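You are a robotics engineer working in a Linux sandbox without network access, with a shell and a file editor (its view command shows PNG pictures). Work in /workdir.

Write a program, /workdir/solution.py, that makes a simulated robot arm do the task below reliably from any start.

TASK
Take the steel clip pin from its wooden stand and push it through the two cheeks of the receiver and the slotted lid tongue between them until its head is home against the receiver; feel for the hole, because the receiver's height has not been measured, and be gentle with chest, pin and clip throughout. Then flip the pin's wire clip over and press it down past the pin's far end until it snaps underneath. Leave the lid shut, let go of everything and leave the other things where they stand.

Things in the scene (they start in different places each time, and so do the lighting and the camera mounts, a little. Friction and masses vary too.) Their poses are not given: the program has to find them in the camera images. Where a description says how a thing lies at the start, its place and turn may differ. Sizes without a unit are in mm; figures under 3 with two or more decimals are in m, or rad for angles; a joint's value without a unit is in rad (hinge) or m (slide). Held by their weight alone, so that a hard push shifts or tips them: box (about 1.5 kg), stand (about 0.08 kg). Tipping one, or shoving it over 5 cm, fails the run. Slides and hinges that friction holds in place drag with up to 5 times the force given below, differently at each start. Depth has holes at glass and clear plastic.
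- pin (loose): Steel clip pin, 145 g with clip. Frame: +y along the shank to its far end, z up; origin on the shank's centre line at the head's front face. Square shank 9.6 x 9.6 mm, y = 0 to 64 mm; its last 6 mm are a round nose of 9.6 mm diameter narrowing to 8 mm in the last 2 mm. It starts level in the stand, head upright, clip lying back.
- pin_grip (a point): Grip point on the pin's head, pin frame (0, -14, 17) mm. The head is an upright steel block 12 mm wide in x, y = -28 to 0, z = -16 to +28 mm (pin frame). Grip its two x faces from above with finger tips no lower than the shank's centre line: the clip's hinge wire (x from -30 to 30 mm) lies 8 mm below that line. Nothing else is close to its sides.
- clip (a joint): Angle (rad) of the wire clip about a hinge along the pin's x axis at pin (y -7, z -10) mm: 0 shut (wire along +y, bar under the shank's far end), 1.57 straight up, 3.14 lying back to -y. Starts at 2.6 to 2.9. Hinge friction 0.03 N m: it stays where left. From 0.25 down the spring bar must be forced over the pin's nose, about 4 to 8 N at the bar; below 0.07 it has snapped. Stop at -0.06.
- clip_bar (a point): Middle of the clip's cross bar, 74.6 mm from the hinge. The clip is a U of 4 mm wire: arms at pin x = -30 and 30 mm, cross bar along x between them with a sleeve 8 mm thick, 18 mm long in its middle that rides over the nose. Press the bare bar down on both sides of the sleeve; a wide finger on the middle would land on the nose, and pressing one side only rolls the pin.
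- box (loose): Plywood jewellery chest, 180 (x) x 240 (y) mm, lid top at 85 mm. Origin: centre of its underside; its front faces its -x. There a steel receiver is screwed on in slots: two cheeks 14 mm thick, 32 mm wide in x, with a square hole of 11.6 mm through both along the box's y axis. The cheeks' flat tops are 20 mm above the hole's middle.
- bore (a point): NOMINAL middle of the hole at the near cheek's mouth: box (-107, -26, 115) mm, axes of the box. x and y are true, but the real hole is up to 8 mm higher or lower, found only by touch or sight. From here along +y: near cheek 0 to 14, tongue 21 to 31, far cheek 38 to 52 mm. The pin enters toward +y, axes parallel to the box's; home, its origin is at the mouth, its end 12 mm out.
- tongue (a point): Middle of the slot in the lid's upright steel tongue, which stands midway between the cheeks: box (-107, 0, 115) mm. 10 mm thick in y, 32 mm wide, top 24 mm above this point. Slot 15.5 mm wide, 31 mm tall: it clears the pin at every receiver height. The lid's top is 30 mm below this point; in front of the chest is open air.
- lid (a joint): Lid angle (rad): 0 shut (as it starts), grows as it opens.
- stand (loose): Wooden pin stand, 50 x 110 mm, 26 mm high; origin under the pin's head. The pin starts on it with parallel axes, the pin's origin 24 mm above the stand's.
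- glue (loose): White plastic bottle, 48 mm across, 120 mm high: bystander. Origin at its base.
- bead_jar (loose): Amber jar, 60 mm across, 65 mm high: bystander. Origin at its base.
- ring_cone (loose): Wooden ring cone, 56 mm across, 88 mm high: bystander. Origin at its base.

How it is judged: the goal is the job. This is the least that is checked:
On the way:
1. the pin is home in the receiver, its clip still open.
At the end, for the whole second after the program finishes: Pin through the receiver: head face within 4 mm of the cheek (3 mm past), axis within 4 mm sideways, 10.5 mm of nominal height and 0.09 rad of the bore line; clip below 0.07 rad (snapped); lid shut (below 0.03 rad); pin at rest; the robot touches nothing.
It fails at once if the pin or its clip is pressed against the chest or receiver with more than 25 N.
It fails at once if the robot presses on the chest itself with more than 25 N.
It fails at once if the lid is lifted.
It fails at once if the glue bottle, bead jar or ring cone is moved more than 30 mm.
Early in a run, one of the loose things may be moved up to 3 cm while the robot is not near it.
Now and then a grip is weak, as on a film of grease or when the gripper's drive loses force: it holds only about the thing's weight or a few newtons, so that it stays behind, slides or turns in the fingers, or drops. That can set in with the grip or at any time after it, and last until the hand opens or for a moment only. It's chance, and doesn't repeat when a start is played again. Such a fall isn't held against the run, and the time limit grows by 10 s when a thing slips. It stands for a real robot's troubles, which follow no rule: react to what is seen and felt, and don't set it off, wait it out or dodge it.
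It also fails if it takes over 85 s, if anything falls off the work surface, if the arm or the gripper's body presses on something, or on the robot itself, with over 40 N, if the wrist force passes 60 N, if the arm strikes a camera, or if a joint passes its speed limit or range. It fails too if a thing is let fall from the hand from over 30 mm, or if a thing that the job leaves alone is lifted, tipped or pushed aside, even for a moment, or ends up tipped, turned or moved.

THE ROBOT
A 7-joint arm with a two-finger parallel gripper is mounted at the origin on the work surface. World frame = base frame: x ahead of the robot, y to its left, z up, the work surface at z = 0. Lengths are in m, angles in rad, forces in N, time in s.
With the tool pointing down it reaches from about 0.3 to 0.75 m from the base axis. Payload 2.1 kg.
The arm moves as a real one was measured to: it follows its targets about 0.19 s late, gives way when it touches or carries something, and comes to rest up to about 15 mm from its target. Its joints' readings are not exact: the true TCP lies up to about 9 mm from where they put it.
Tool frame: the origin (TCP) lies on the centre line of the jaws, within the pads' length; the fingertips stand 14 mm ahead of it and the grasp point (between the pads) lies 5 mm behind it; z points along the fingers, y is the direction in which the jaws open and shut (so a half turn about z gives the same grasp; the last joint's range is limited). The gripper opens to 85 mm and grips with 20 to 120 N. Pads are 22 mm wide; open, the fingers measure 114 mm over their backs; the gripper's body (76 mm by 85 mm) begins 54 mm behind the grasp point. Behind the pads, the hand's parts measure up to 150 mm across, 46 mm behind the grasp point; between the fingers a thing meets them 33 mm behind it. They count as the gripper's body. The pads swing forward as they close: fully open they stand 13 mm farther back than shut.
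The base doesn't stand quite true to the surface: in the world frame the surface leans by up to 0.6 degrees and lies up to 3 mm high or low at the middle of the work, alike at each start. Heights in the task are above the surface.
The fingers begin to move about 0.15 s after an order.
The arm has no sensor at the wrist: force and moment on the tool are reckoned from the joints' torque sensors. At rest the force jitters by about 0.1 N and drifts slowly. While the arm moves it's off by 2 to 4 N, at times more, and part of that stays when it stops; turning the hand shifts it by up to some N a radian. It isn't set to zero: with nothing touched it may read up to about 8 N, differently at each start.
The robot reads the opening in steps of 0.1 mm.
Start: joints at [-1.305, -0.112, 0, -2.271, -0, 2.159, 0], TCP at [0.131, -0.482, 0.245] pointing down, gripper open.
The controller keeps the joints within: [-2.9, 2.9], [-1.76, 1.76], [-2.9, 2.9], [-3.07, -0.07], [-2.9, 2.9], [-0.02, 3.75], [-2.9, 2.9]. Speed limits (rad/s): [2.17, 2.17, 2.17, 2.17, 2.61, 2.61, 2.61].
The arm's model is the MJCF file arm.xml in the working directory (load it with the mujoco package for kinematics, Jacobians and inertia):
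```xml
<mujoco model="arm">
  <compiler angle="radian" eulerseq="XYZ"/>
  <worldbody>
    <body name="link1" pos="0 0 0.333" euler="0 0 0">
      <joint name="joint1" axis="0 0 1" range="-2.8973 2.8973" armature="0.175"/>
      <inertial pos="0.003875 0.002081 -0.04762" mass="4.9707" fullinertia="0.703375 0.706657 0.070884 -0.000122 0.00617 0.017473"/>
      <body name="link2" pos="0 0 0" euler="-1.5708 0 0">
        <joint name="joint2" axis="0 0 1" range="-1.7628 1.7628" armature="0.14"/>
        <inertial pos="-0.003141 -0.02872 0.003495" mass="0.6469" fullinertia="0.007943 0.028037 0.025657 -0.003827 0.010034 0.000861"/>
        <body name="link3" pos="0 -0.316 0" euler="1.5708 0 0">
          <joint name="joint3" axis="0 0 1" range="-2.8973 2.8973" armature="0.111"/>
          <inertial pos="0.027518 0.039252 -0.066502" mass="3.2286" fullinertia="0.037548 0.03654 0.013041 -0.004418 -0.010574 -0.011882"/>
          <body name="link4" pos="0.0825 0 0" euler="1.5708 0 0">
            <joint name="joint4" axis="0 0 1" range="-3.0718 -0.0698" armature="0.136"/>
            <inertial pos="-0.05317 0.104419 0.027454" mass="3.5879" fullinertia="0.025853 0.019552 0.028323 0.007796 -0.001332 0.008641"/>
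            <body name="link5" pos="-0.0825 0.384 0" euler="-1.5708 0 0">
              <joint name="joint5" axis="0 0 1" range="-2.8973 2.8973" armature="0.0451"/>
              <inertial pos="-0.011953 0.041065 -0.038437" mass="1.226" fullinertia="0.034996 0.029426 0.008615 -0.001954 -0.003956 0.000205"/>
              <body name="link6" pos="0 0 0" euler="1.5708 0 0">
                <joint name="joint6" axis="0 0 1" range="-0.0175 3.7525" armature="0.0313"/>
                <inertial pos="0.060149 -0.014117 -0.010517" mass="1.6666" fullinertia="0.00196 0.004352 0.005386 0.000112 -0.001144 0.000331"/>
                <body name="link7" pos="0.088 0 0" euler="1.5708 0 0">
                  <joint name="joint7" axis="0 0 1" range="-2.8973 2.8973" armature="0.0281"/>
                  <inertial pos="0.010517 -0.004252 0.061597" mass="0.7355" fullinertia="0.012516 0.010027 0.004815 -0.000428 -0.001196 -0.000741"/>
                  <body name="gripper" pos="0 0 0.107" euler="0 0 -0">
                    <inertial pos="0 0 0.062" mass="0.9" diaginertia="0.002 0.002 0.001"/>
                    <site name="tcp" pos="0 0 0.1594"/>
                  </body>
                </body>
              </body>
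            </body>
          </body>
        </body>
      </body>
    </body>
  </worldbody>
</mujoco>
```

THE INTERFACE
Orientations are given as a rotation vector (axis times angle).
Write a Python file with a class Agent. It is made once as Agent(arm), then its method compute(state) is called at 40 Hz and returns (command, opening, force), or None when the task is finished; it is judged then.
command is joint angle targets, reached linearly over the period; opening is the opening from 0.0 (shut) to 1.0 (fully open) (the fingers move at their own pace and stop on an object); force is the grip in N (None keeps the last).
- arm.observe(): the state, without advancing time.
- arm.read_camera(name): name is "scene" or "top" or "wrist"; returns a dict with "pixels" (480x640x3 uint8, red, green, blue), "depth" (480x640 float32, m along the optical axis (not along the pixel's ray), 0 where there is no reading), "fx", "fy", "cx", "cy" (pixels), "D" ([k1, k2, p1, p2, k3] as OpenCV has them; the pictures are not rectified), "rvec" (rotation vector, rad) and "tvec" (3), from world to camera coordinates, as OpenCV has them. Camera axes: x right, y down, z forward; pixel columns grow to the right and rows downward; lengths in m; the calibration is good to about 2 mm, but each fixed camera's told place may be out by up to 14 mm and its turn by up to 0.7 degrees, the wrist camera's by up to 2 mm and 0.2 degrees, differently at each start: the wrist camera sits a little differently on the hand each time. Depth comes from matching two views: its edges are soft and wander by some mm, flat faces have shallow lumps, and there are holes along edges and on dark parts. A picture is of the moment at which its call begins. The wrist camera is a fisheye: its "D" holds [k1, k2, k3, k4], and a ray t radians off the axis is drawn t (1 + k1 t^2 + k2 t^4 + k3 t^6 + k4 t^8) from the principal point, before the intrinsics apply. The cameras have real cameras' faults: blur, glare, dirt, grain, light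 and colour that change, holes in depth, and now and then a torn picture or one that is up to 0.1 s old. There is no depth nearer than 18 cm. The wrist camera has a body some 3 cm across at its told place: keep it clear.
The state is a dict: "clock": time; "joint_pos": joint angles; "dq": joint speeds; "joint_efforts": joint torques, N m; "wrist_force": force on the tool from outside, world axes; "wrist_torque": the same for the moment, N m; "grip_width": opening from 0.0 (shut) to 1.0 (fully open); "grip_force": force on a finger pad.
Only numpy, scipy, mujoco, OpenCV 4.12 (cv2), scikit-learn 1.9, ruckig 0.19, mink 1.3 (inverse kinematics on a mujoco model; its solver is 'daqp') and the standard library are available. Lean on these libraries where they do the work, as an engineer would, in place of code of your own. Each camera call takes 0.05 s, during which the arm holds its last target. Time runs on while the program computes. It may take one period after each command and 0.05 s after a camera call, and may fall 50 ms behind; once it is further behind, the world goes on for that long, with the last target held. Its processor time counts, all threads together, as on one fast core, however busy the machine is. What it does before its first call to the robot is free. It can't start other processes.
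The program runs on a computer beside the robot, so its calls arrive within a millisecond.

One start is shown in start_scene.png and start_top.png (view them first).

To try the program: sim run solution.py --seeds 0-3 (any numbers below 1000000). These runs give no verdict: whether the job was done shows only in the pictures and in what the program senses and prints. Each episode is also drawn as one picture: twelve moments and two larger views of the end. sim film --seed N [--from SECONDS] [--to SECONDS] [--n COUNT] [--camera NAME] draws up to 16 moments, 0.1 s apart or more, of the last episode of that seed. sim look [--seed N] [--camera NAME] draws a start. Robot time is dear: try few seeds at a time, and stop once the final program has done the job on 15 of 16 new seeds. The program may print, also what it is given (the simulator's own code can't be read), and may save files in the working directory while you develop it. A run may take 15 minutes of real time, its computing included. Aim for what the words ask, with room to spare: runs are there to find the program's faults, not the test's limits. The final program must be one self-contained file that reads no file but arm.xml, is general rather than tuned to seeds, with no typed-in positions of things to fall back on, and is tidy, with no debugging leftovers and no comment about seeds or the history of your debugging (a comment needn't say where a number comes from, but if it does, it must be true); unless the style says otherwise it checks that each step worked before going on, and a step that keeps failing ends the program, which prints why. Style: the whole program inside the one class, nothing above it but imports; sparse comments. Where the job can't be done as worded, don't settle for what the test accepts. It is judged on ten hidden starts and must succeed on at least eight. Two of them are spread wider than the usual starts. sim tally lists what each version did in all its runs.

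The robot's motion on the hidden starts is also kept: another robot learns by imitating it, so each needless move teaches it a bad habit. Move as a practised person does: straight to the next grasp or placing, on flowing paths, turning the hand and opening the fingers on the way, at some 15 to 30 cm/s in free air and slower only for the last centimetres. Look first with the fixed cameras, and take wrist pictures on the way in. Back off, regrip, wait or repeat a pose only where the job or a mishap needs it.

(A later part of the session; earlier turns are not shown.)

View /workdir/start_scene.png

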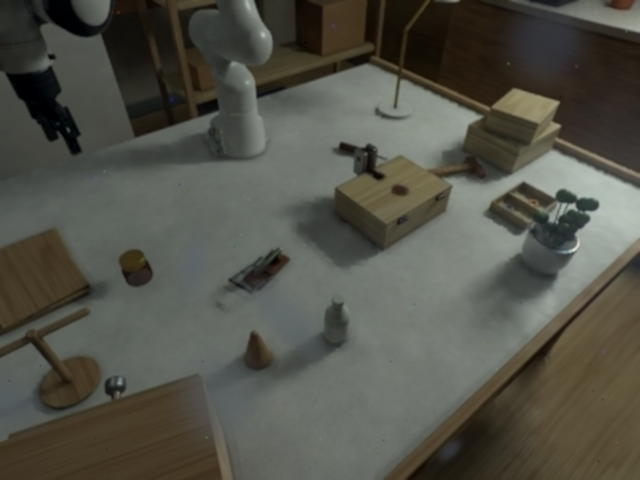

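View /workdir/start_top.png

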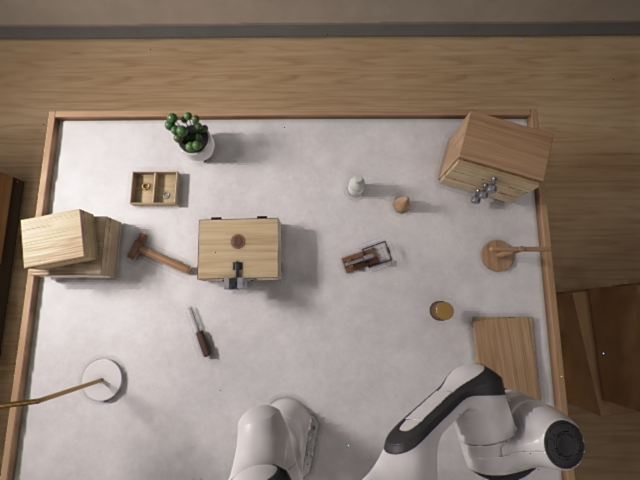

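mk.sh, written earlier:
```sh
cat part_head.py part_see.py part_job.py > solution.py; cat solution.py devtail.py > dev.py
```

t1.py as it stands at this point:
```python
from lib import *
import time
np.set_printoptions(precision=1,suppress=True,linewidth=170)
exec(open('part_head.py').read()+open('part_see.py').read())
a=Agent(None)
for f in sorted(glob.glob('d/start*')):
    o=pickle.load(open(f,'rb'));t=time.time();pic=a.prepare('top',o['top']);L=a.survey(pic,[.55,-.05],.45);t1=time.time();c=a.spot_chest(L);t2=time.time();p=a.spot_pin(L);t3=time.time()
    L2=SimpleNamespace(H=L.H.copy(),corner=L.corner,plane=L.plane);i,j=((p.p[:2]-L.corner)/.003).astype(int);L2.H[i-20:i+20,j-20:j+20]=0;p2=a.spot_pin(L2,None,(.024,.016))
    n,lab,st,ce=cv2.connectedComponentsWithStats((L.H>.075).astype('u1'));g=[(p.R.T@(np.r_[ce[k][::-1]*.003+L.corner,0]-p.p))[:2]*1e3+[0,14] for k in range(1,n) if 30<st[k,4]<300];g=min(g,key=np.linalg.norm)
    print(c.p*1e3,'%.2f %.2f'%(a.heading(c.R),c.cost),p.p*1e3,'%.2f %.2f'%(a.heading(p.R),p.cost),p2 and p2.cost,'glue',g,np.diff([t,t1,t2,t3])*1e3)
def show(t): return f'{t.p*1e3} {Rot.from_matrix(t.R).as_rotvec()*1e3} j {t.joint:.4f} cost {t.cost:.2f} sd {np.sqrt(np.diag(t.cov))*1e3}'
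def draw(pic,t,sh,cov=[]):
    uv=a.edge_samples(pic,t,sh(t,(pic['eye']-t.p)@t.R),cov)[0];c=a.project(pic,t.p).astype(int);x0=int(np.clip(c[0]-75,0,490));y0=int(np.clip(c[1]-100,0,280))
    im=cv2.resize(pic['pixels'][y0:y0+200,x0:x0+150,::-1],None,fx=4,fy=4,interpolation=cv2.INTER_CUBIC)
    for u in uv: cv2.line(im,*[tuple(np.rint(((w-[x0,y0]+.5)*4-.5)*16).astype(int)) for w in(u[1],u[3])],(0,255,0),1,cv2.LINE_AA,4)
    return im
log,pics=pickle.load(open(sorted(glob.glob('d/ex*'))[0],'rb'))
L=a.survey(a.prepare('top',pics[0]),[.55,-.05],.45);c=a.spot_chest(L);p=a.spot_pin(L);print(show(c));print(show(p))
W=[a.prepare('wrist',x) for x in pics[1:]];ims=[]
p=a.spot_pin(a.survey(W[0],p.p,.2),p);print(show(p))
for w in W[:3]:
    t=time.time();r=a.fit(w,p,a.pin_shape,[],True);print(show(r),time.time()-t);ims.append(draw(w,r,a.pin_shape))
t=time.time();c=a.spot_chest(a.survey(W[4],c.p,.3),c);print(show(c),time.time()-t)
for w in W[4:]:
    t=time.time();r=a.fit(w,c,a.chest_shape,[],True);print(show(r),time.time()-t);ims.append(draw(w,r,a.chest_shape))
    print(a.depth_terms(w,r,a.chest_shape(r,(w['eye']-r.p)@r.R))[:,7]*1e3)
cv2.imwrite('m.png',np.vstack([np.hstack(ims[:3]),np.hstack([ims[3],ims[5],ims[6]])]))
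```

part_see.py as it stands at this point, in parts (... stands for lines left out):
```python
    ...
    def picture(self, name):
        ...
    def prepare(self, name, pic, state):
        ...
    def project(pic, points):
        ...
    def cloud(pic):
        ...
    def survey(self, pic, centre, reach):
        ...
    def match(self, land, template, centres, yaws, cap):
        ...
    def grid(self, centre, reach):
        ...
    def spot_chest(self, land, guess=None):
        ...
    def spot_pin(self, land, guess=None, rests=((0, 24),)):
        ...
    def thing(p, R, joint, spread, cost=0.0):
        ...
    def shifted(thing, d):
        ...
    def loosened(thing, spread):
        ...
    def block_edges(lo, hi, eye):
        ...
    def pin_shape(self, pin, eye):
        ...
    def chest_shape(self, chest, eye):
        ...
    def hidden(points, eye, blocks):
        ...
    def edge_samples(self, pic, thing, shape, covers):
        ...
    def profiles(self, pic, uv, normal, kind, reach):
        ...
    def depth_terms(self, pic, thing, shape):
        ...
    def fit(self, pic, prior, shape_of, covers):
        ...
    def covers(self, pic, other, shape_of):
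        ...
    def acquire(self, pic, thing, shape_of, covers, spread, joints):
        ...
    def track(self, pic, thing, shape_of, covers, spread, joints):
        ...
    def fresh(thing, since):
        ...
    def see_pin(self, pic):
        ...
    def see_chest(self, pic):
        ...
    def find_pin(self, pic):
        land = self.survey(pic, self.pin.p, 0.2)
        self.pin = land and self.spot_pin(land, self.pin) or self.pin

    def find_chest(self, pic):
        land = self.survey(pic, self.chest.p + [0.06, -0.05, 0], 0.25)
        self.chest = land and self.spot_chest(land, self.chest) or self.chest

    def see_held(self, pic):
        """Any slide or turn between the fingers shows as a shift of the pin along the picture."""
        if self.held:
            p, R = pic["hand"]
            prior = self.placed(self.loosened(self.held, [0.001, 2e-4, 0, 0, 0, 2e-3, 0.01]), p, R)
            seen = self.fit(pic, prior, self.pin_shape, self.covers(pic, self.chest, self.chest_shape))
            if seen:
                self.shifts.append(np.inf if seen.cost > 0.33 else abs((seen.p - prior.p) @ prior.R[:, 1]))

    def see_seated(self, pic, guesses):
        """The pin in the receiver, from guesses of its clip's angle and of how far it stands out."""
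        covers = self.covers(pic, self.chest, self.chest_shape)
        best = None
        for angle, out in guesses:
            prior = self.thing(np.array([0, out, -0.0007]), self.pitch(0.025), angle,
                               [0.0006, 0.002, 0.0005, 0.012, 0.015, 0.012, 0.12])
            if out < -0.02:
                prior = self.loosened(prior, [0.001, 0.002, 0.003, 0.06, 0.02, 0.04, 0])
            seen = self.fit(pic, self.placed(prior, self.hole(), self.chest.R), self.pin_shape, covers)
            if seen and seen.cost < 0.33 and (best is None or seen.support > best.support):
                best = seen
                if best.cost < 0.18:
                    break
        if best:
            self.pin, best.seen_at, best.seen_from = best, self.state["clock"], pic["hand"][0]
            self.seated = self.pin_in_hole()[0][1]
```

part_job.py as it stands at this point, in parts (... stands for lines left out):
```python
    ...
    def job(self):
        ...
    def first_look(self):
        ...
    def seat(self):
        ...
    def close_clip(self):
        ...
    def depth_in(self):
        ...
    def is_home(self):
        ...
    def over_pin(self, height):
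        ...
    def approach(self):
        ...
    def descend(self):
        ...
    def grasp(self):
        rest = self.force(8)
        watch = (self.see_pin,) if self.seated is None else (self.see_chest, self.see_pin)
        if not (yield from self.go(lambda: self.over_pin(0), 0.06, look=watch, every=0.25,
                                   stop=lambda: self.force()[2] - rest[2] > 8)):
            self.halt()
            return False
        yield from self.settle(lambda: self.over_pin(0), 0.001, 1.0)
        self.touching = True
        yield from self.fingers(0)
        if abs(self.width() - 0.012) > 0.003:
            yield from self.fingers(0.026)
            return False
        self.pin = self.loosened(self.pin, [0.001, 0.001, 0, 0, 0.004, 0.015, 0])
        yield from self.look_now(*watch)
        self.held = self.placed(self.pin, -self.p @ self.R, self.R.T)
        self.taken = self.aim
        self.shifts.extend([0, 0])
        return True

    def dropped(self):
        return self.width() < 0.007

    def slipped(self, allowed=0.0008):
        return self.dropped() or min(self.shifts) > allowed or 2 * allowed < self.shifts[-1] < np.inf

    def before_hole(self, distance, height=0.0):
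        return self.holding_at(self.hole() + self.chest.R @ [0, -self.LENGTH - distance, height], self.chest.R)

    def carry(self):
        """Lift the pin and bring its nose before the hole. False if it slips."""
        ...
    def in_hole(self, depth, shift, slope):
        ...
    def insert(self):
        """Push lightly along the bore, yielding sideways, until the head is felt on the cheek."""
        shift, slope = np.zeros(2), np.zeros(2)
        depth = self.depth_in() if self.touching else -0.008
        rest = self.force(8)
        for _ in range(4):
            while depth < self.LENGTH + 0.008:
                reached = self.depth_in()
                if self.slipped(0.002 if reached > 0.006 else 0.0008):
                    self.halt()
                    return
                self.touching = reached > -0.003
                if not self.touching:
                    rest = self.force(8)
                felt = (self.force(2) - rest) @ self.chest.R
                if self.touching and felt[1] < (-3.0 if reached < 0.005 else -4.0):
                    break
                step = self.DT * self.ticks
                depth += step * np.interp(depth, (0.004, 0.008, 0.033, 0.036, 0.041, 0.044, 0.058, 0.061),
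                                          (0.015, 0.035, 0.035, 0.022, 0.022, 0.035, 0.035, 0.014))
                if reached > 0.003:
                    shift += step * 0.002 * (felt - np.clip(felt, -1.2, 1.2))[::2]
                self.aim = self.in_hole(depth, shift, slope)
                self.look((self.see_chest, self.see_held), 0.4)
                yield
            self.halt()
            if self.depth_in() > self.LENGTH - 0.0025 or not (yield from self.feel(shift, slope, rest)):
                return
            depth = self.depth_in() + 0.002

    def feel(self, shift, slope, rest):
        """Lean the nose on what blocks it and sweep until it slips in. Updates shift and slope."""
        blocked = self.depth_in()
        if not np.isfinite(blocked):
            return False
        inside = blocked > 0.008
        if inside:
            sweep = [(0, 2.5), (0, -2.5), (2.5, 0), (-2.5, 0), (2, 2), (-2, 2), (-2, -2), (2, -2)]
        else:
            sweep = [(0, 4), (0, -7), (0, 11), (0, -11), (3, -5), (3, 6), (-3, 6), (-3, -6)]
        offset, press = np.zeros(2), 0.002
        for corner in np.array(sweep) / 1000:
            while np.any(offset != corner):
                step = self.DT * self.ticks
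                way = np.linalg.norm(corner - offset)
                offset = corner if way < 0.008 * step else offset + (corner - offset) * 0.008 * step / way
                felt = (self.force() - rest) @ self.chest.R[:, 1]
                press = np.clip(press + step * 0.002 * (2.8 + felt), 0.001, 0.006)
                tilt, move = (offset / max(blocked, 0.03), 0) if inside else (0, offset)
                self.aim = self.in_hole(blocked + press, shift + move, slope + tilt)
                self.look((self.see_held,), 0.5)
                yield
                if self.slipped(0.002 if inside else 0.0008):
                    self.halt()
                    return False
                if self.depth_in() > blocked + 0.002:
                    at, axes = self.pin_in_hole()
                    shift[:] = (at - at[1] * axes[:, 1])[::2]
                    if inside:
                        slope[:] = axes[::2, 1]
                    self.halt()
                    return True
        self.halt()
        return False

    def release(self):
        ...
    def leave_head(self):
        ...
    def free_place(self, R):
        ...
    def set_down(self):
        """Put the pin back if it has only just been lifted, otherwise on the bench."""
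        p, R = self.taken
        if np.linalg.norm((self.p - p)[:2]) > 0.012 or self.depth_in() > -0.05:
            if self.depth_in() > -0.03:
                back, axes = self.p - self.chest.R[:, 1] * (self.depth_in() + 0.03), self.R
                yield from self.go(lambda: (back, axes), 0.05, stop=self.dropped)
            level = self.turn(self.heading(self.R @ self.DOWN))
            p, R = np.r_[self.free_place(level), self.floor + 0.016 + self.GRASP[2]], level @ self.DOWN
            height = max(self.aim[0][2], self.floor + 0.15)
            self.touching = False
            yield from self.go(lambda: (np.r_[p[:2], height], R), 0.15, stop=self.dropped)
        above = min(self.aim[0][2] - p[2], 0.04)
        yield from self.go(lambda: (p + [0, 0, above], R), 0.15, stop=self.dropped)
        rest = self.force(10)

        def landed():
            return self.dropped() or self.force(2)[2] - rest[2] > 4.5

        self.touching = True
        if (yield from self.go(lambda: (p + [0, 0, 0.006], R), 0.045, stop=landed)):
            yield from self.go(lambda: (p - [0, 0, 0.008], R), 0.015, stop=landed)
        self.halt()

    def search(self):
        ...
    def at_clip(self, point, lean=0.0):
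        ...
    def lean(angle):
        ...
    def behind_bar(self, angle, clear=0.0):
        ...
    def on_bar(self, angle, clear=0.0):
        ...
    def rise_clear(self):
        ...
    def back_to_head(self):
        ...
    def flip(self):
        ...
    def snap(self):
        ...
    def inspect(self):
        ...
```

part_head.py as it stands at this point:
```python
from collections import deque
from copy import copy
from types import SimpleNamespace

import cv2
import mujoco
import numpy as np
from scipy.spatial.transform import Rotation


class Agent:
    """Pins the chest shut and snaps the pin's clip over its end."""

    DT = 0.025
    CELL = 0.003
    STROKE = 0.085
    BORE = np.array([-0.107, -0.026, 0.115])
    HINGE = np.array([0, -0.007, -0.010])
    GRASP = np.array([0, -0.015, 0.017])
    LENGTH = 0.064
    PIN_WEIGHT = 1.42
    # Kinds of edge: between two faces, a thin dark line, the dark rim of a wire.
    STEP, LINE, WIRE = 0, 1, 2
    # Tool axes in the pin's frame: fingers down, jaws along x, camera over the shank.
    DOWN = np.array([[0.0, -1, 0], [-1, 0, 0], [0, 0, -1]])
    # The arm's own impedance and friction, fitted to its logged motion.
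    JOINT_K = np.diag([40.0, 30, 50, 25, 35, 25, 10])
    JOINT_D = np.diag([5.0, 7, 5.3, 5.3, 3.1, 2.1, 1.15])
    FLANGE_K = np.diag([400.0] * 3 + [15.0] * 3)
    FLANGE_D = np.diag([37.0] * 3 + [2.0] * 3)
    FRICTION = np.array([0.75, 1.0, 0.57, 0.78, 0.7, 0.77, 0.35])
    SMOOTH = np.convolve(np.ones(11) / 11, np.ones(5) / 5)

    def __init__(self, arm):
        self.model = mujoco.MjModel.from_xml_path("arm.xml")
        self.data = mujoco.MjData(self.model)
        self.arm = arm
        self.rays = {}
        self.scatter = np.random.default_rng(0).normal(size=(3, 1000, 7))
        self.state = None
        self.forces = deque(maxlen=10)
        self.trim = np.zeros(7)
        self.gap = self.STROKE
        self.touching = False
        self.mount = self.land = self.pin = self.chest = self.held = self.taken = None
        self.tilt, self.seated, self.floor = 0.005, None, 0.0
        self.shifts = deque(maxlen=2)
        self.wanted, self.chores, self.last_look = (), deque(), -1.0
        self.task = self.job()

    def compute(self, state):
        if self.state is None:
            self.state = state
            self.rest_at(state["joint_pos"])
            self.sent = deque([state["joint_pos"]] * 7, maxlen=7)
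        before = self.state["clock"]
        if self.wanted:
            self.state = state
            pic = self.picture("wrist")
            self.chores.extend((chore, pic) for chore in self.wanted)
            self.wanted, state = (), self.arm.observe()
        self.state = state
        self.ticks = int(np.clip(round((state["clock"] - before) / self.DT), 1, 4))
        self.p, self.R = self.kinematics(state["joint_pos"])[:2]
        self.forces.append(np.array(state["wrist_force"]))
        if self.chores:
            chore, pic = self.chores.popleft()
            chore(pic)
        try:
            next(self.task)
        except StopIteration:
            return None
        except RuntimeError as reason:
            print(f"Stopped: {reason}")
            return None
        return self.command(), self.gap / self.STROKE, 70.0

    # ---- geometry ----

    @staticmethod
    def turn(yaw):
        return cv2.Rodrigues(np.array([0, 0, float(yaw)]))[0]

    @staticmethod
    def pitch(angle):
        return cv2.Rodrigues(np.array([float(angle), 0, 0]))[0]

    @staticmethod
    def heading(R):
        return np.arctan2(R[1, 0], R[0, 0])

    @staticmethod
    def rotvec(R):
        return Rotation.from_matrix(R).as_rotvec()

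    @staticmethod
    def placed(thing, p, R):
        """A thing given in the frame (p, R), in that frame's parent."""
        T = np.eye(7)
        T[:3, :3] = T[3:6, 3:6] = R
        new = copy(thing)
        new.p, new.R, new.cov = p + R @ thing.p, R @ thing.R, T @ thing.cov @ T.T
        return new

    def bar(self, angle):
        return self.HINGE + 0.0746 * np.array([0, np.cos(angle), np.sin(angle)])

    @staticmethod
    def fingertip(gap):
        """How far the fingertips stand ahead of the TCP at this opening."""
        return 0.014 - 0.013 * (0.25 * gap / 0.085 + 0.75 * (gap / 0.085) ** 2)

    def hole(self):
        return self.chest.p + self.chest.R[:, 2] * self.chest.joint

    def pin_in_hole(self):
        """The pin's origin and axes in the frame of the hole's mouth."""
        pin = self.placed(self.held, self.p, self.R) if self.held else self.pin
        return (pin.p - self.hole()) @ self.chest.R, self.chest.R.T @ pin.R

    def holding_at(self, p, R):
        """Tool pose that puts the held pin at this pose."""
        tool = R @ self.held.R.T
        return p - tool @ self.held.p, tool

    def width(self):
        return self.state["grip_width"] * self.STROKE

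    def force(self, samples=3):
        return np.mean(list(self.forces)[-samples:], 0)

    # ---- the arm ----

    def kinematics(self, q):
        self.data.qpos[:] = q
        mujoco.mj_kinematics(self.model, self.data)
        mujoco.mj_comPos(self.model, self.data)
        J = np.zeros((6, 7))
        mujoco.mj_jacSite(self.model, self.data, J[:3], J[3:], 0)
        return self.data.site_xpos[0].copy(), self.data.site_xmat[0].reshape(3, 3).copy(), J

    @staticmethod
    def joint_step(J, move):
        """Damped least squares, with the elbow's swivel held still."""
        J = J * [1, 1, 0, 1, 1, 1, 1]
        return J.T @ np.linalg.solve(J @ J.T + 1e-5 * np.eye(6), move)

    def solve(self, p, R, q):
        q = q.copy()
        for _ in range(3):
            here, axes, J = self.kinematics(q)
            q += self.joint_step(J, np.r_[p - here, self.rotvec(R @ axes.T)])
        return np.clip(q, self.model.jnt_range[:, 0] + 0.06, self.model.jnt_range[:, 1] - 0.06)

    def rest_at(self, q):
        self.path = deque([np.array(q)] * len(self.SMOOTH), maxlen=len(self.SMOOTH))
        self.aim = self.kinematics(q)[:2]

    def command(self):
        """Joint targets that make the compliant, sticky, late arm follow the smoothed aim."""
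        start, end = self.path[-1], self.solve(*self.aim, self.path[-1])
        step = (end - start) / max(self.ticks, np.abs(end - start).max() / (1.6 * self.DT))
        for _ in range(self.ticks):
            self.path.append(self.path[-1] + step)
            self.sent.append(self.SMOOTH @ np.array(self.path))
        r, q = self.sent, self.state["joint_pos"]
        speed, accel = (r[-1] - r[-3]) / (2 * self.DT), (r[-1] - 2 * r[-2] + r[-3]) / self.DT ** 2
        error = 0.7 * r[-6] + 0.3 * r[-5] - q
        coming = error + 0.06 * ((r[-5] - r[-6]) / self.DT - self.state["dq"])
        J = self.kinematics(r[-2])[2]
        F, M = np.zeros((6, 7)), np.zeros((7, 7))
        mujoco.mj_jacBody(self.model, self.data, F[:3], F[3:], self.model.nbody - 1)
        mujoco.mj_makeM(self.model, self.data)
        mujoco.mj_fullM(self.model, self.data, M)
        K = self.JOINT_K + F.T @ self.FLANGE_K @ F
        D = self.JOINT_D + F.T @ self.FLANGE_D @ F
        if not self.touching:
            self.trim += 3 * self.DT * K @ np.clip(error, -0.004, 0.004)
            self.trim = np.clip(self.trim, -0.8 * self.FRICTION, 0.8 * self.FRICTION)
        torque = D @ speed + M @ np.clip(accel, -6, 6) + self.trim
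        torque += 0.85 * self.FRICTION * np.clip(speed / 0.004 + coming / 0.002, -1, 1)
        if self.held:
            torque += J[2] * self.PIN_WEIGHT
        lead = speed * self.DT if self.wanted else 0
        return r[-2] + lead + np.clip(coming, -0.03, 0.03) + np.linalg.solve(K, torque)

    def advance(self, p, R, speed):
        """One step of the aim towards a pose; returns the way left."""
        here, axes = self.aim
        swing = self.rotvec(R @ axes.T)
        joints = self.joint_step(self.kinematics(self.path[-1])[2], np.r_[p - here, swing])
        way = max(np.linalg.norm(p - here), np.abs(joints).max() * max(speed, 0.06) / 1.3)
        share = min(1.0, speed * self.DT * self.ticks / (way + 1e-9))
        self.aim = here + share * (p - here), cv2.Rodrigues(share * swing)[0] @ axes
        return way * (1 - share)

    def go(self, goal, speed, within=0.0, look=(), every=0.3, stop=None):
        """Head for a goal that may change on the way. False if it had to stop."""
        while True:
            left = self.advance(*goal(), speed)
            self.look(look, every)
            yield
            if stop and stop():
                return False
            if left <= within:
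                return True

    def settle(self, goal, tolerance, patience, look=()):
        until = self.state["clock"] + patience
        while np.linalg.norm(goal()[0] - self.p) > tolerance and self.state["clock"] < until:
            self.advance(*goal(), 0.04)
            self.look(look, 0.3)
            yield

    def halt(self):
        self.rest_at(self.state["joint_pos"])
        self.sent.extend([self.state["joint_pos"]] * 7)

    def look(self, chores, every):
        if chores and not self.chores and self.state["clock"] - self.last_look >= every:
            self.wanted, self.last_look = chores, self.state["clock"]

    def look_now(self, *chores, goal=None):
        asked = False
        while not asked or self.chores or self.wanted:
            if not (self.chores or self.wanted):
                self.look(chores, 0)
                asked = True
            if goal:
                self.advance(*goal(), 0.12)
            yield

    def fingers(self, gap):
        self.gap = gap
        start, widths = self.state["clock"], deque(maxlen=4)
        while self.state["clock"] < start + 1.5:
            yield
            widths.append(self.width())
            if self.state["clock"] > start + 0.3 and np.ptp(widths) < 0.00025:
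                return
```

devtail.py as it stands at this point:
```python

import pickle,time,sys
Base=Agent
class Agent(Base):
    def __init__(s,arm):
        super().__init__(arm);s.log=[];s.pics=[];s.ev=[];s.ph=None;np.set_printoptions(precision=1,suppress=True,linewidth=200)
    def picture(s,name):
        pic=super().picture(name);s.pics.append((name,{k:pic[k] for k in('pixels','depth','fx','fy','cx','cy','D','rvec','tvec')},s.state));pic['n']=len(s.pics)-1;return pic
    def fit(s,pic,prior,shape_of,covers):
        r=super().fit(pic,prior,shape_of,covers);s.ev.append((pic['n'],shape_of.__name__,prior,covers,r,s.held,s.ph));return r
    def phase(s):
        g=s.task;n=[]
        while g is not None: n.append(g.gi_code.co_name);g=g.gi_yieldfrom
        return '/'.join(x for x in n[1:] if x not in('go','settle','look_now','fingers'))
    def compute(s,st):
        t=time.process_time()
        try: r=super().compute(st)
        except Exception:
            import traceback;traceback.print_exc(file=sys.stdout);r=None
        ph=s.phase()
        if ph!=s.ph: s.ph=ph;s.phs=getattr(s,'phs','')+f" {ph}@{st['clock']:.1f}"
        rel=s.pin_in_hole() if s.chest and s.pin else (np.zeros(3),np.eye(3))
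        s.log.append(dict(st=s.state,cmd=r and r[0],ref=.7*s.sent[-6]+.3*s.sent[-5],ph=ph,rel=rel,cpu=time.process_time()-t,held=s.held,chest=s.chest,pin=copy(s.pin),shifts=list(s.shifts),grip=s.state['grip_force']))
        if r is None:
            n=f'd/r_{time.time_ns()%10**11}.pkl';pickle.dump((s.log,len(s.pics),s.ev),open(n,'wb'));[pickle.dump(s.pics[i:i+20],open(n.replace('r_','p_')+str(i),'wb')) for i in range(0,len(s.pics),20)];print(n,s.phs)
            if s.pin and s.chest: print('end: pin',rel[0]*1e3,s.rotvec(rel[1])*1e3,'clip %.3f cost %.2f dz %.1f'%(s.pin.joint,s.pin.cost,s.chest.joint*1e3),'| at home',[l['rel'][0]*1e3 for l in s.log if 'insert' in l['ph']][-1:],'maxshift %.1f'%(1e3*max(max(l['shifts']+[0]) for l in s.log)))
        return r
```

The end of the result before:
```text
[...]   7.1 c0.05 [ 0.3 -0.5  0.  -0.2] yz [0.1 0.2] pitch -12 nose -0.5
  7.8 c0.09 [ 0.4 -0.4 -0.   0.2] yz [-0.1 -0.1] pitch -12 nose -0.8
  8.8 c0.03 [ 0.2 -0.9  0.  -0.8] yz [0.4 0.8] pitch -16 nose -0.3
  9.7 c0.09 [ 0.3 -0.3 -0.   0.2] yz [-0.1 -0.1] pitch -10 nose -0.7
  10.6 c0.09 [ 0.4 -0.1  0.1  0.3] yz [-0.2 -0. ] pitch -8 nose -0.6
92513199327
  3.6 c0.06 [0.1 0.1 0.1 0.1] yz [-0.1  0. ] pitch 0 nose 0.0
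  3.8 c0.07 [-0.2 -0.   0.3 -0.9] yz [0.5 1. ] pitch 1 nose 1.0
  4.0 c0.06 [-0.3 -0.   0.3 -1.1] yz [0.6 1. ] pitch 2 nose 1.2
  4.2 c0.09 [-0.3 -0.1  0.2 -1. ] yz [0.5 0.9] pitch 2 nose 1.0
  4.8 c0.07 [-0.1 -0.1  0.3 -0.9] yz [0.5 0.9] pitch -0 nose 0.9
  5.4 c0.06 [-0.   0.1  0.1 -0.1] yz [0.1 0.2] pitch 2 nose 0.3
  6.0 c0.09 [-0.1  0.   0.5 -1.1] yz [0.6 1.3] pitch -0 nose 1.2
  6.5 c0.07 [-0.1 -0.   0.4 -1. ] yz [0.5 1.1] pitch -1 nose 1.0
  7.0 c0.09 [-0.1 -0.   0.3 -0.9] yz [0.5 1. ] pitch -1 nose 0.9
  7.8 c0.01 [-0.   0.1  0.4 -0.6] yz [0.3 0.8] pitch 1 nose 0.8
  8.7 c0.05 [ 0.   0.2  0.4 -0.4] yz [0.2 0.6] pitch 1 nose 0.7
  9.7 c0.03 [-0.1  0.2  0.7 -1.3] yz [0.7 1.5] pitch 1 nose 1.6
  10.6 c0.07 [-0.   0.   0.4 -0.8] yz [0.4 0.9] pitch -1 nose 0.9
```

```bash
cd /workdir; python - <<'E'
def rep(a,b):
    global s
    assert a in s,a
    s=s.replace(a,b)
s=open('part_see.py').read()
i=s.index('    def see_held(');j=s.index('    def see_seated(')
s=s[:i]+'''    def see_held(self, pic):
        """Watch the pin between the fingers, where it can only slide and turn about the jaws' axis."""
        held, grip = self.held, self.grip
        if not held:
            return
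        p, R = pic["hand"]
        swing = np.r_[np.cross([0, 1, 0], held.p), 0, 1, 0, 0]
        prior = self.thing(held.p, held.R, held.joint, [0.001, 2e-4, 0.002, 0.002, 0.001, 0.002, 0.02])
        prior.cov += np.outer(swing, swing) * 0.04 ** 2
        prior = self.placed(prior, p, R)
        seen = self.fit(pic, prior, self.pin_shape, self.covers(pic, self.chest, self.chest_shape))
        if seen is None:
            return
        grip.misses = grip.misses + 1 if seen.cost > 0.33 else 0
        if grip.misses:
            return
        marks = np.array([[0, -7, -10], [0, 0, 28], [0, -28, 28]]) / 1000
        was, now = (self.project(pic, marks @ pin.R.T + pin.p) for pin in (prior, seen))
        moved = np.abs(now - was)[:, 1].max()
        if moved > (1.5 if grip.suspect else 2.5):
            self.held, grip.slips, moved = self.placed(seen, -p @ R, R.T), grip.slips + 1, 0
        grip.suspect = moved > 1.5

'''+s[j:]
open('part_see.py','w').write(s)
s=open('part_job.py').read()
rep('''        self.taken = self.aim
        self.shifts.extend([0, 0])
''','''        self.grip = SimpleNamespace(held=self.held, hand=self.aim, misses=0, slips=0, suspect=False)
''')
rep('''    def slipped(self, allowed=0.0008):
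        return self.dropped() or min(self.shifts) > allowed or 2 * allowed < self.shifts[-1] < np.inf
''','''    def slipped(self):
        """A small slip is allowed for; one that is large or keeps on calls for a new grip."""
        grip, now = self.grip, self.held
        slide = np.linalg.norm(now.p - grip.held.p + (now.R - grip.held.R) @ self.GRASP)
        swing = np.linalg.norm(self.rotvec(now.R @ grip.held.R.T))
        return self.dropped() or grip.misses > 1 or grip.slips > 2 or slide > 0.006 or swing > 0.12
''')
rep("self.slipped(0.002 if reached > 0.006 else 0.0008)","self.slipped()")
rep("self.slipped(0.002 if inside else 0.0008)","self.slipped()")
rep("p, R = self.taken","p, R = self.grip.hand")
open('part_job.py','w').write(s)
s=open('part_head.py').read()
rep("        self.shifts = deque(maxlen=2)\n","")
rep("self.taken","self.grip")
open('part_head.py','w').write(s)
s=open('devtail.py').read()
rep("shifts=list(s.shifts),grip=s.state['grip_force']","grip=copy(s.grip)")
rep("'maxshift %.1f'%(1e3*max(max(l['shifts']+[0]) for l in s.log))","'slips',max(l['grip'].slips for l in s.log if l['grip']),'misses',max(l['grip'].misses for l in s.log if l['grip']),'mingrip %.0f'%min(l['st']['grip_force'] for l in s.log if l['held']),'worst cost',{k:round(float(np.percentile([e[4].cost for e in s.ev if e[1]==k and e[4]],90)),2) for k in('pin_shape','chest_shape')}")
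open('devtail.py','w').write(s)
E
sh mk.sh; python an.py 24086969315 10.8 20 | cut -c1-170
```

View /workdir/m.png

View /workdir/p.png

```text
28 11.25 seat/leave_h ches [451.4 173.  116.9] [ -6.1  -9.  157.9] j 6.3 c 0.03 sd [0.1 0.1 0.2 1.2 1.2 1.5 0.3] hole z 123.2
28 11.25 seat/leave_h pin_ [451.7 172.9 122.3] [ 25.4  -3.6 160.7] j 2669.5 c 0.05 sd [  0.2   0.2   0.4   7.4   6.6   4.3 109.3]
29 11.40 seat/leave_h ches [451.5 173.  116.9] [ -6.1  -9.3 158. ] j 6.3 c 0.03 sd [0.1 0.1 0.2 1.2 1.2 1.4 0.3] hole z 123.2
29 11.40 seat/leave_h pin_ [451.8 172.9 122.3] [ 25.7  -3.9 160.7] j 2671.7 c 0.08 sd [  0.2   0.2   0.4   7.4   6.6   4.3 109.5]
30 11.80 close_clip/f ches [451.4 171.9 116.8] [ -6.3  -9.2 156.1] j 6.3 c 0.03 sd [0.1 0.1 0.3 1.5 1.5 1.8 0.6] hole z 123.1
30 11.80 close_clip/f pin_ [451.6 171.8 122.2] [ 21.8  -2.6 158.9] j 800.0 c 0.06 sd [ 0.1  0.2  0.4  8.3  6.2  4.7 23.6]
31 13.80 close_clip/f ches [449.8 171.9 116.1] [ -6.5  -8.1 157.4] j 6.4 c 0.13 sd [0.1 0.2 0.3 1.7 1.7 2.  0.7] hole z 122.4
32 14.28 close_clip/f ches [451.5 171.8 116.9] [ -6.8  -9.  155.9] j 6.3 c 0.06 sd [0.1 0.2 0.3 1.8 1.8 1.9 0.6] hole z 123.2
33 15.15 close_clip/s ches [452.6 172.4 117.8] [ -7.  -11.  155.2] j 6.5 c 0.07 sd [0.1 0.2 0.4 2.1 1.9 1.9 0.5] hole z 124.3
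33 15.15 close_clip/s pin_ [452.1 171.9 123.7] [ 22.4 -27.  151.4] j -30.0 c 0.14 sd [ 0.3  0.3  0.4  9.8 10.2  4.1  7.8]
34 15.65 close_clip/s ches [452.9 172.4 117.9] [ -7.4 -10.4 154.5] j 5.9 c 0.09 sd [0.1 0.2 0.3 2.  1.7 1.8 0.4] hole z 123.8
35 19.00 close_clip/i ches [453.5 172.3 118.3] [ -6.3 -11.1 154. ] j 5.9 c 0.03 sd [0.2 0.2 0.4 2.2 1.9 2.2 0.4] hole z 124.3
35 19.00 close_clip/i pin_ [453.7 172.2 123.6] [ 19.6  -8.8 152.6] j -67.5 c 0.05 sd [ 0.2  0.3  0.4  8.3 10.1  4.6 12.1]
```

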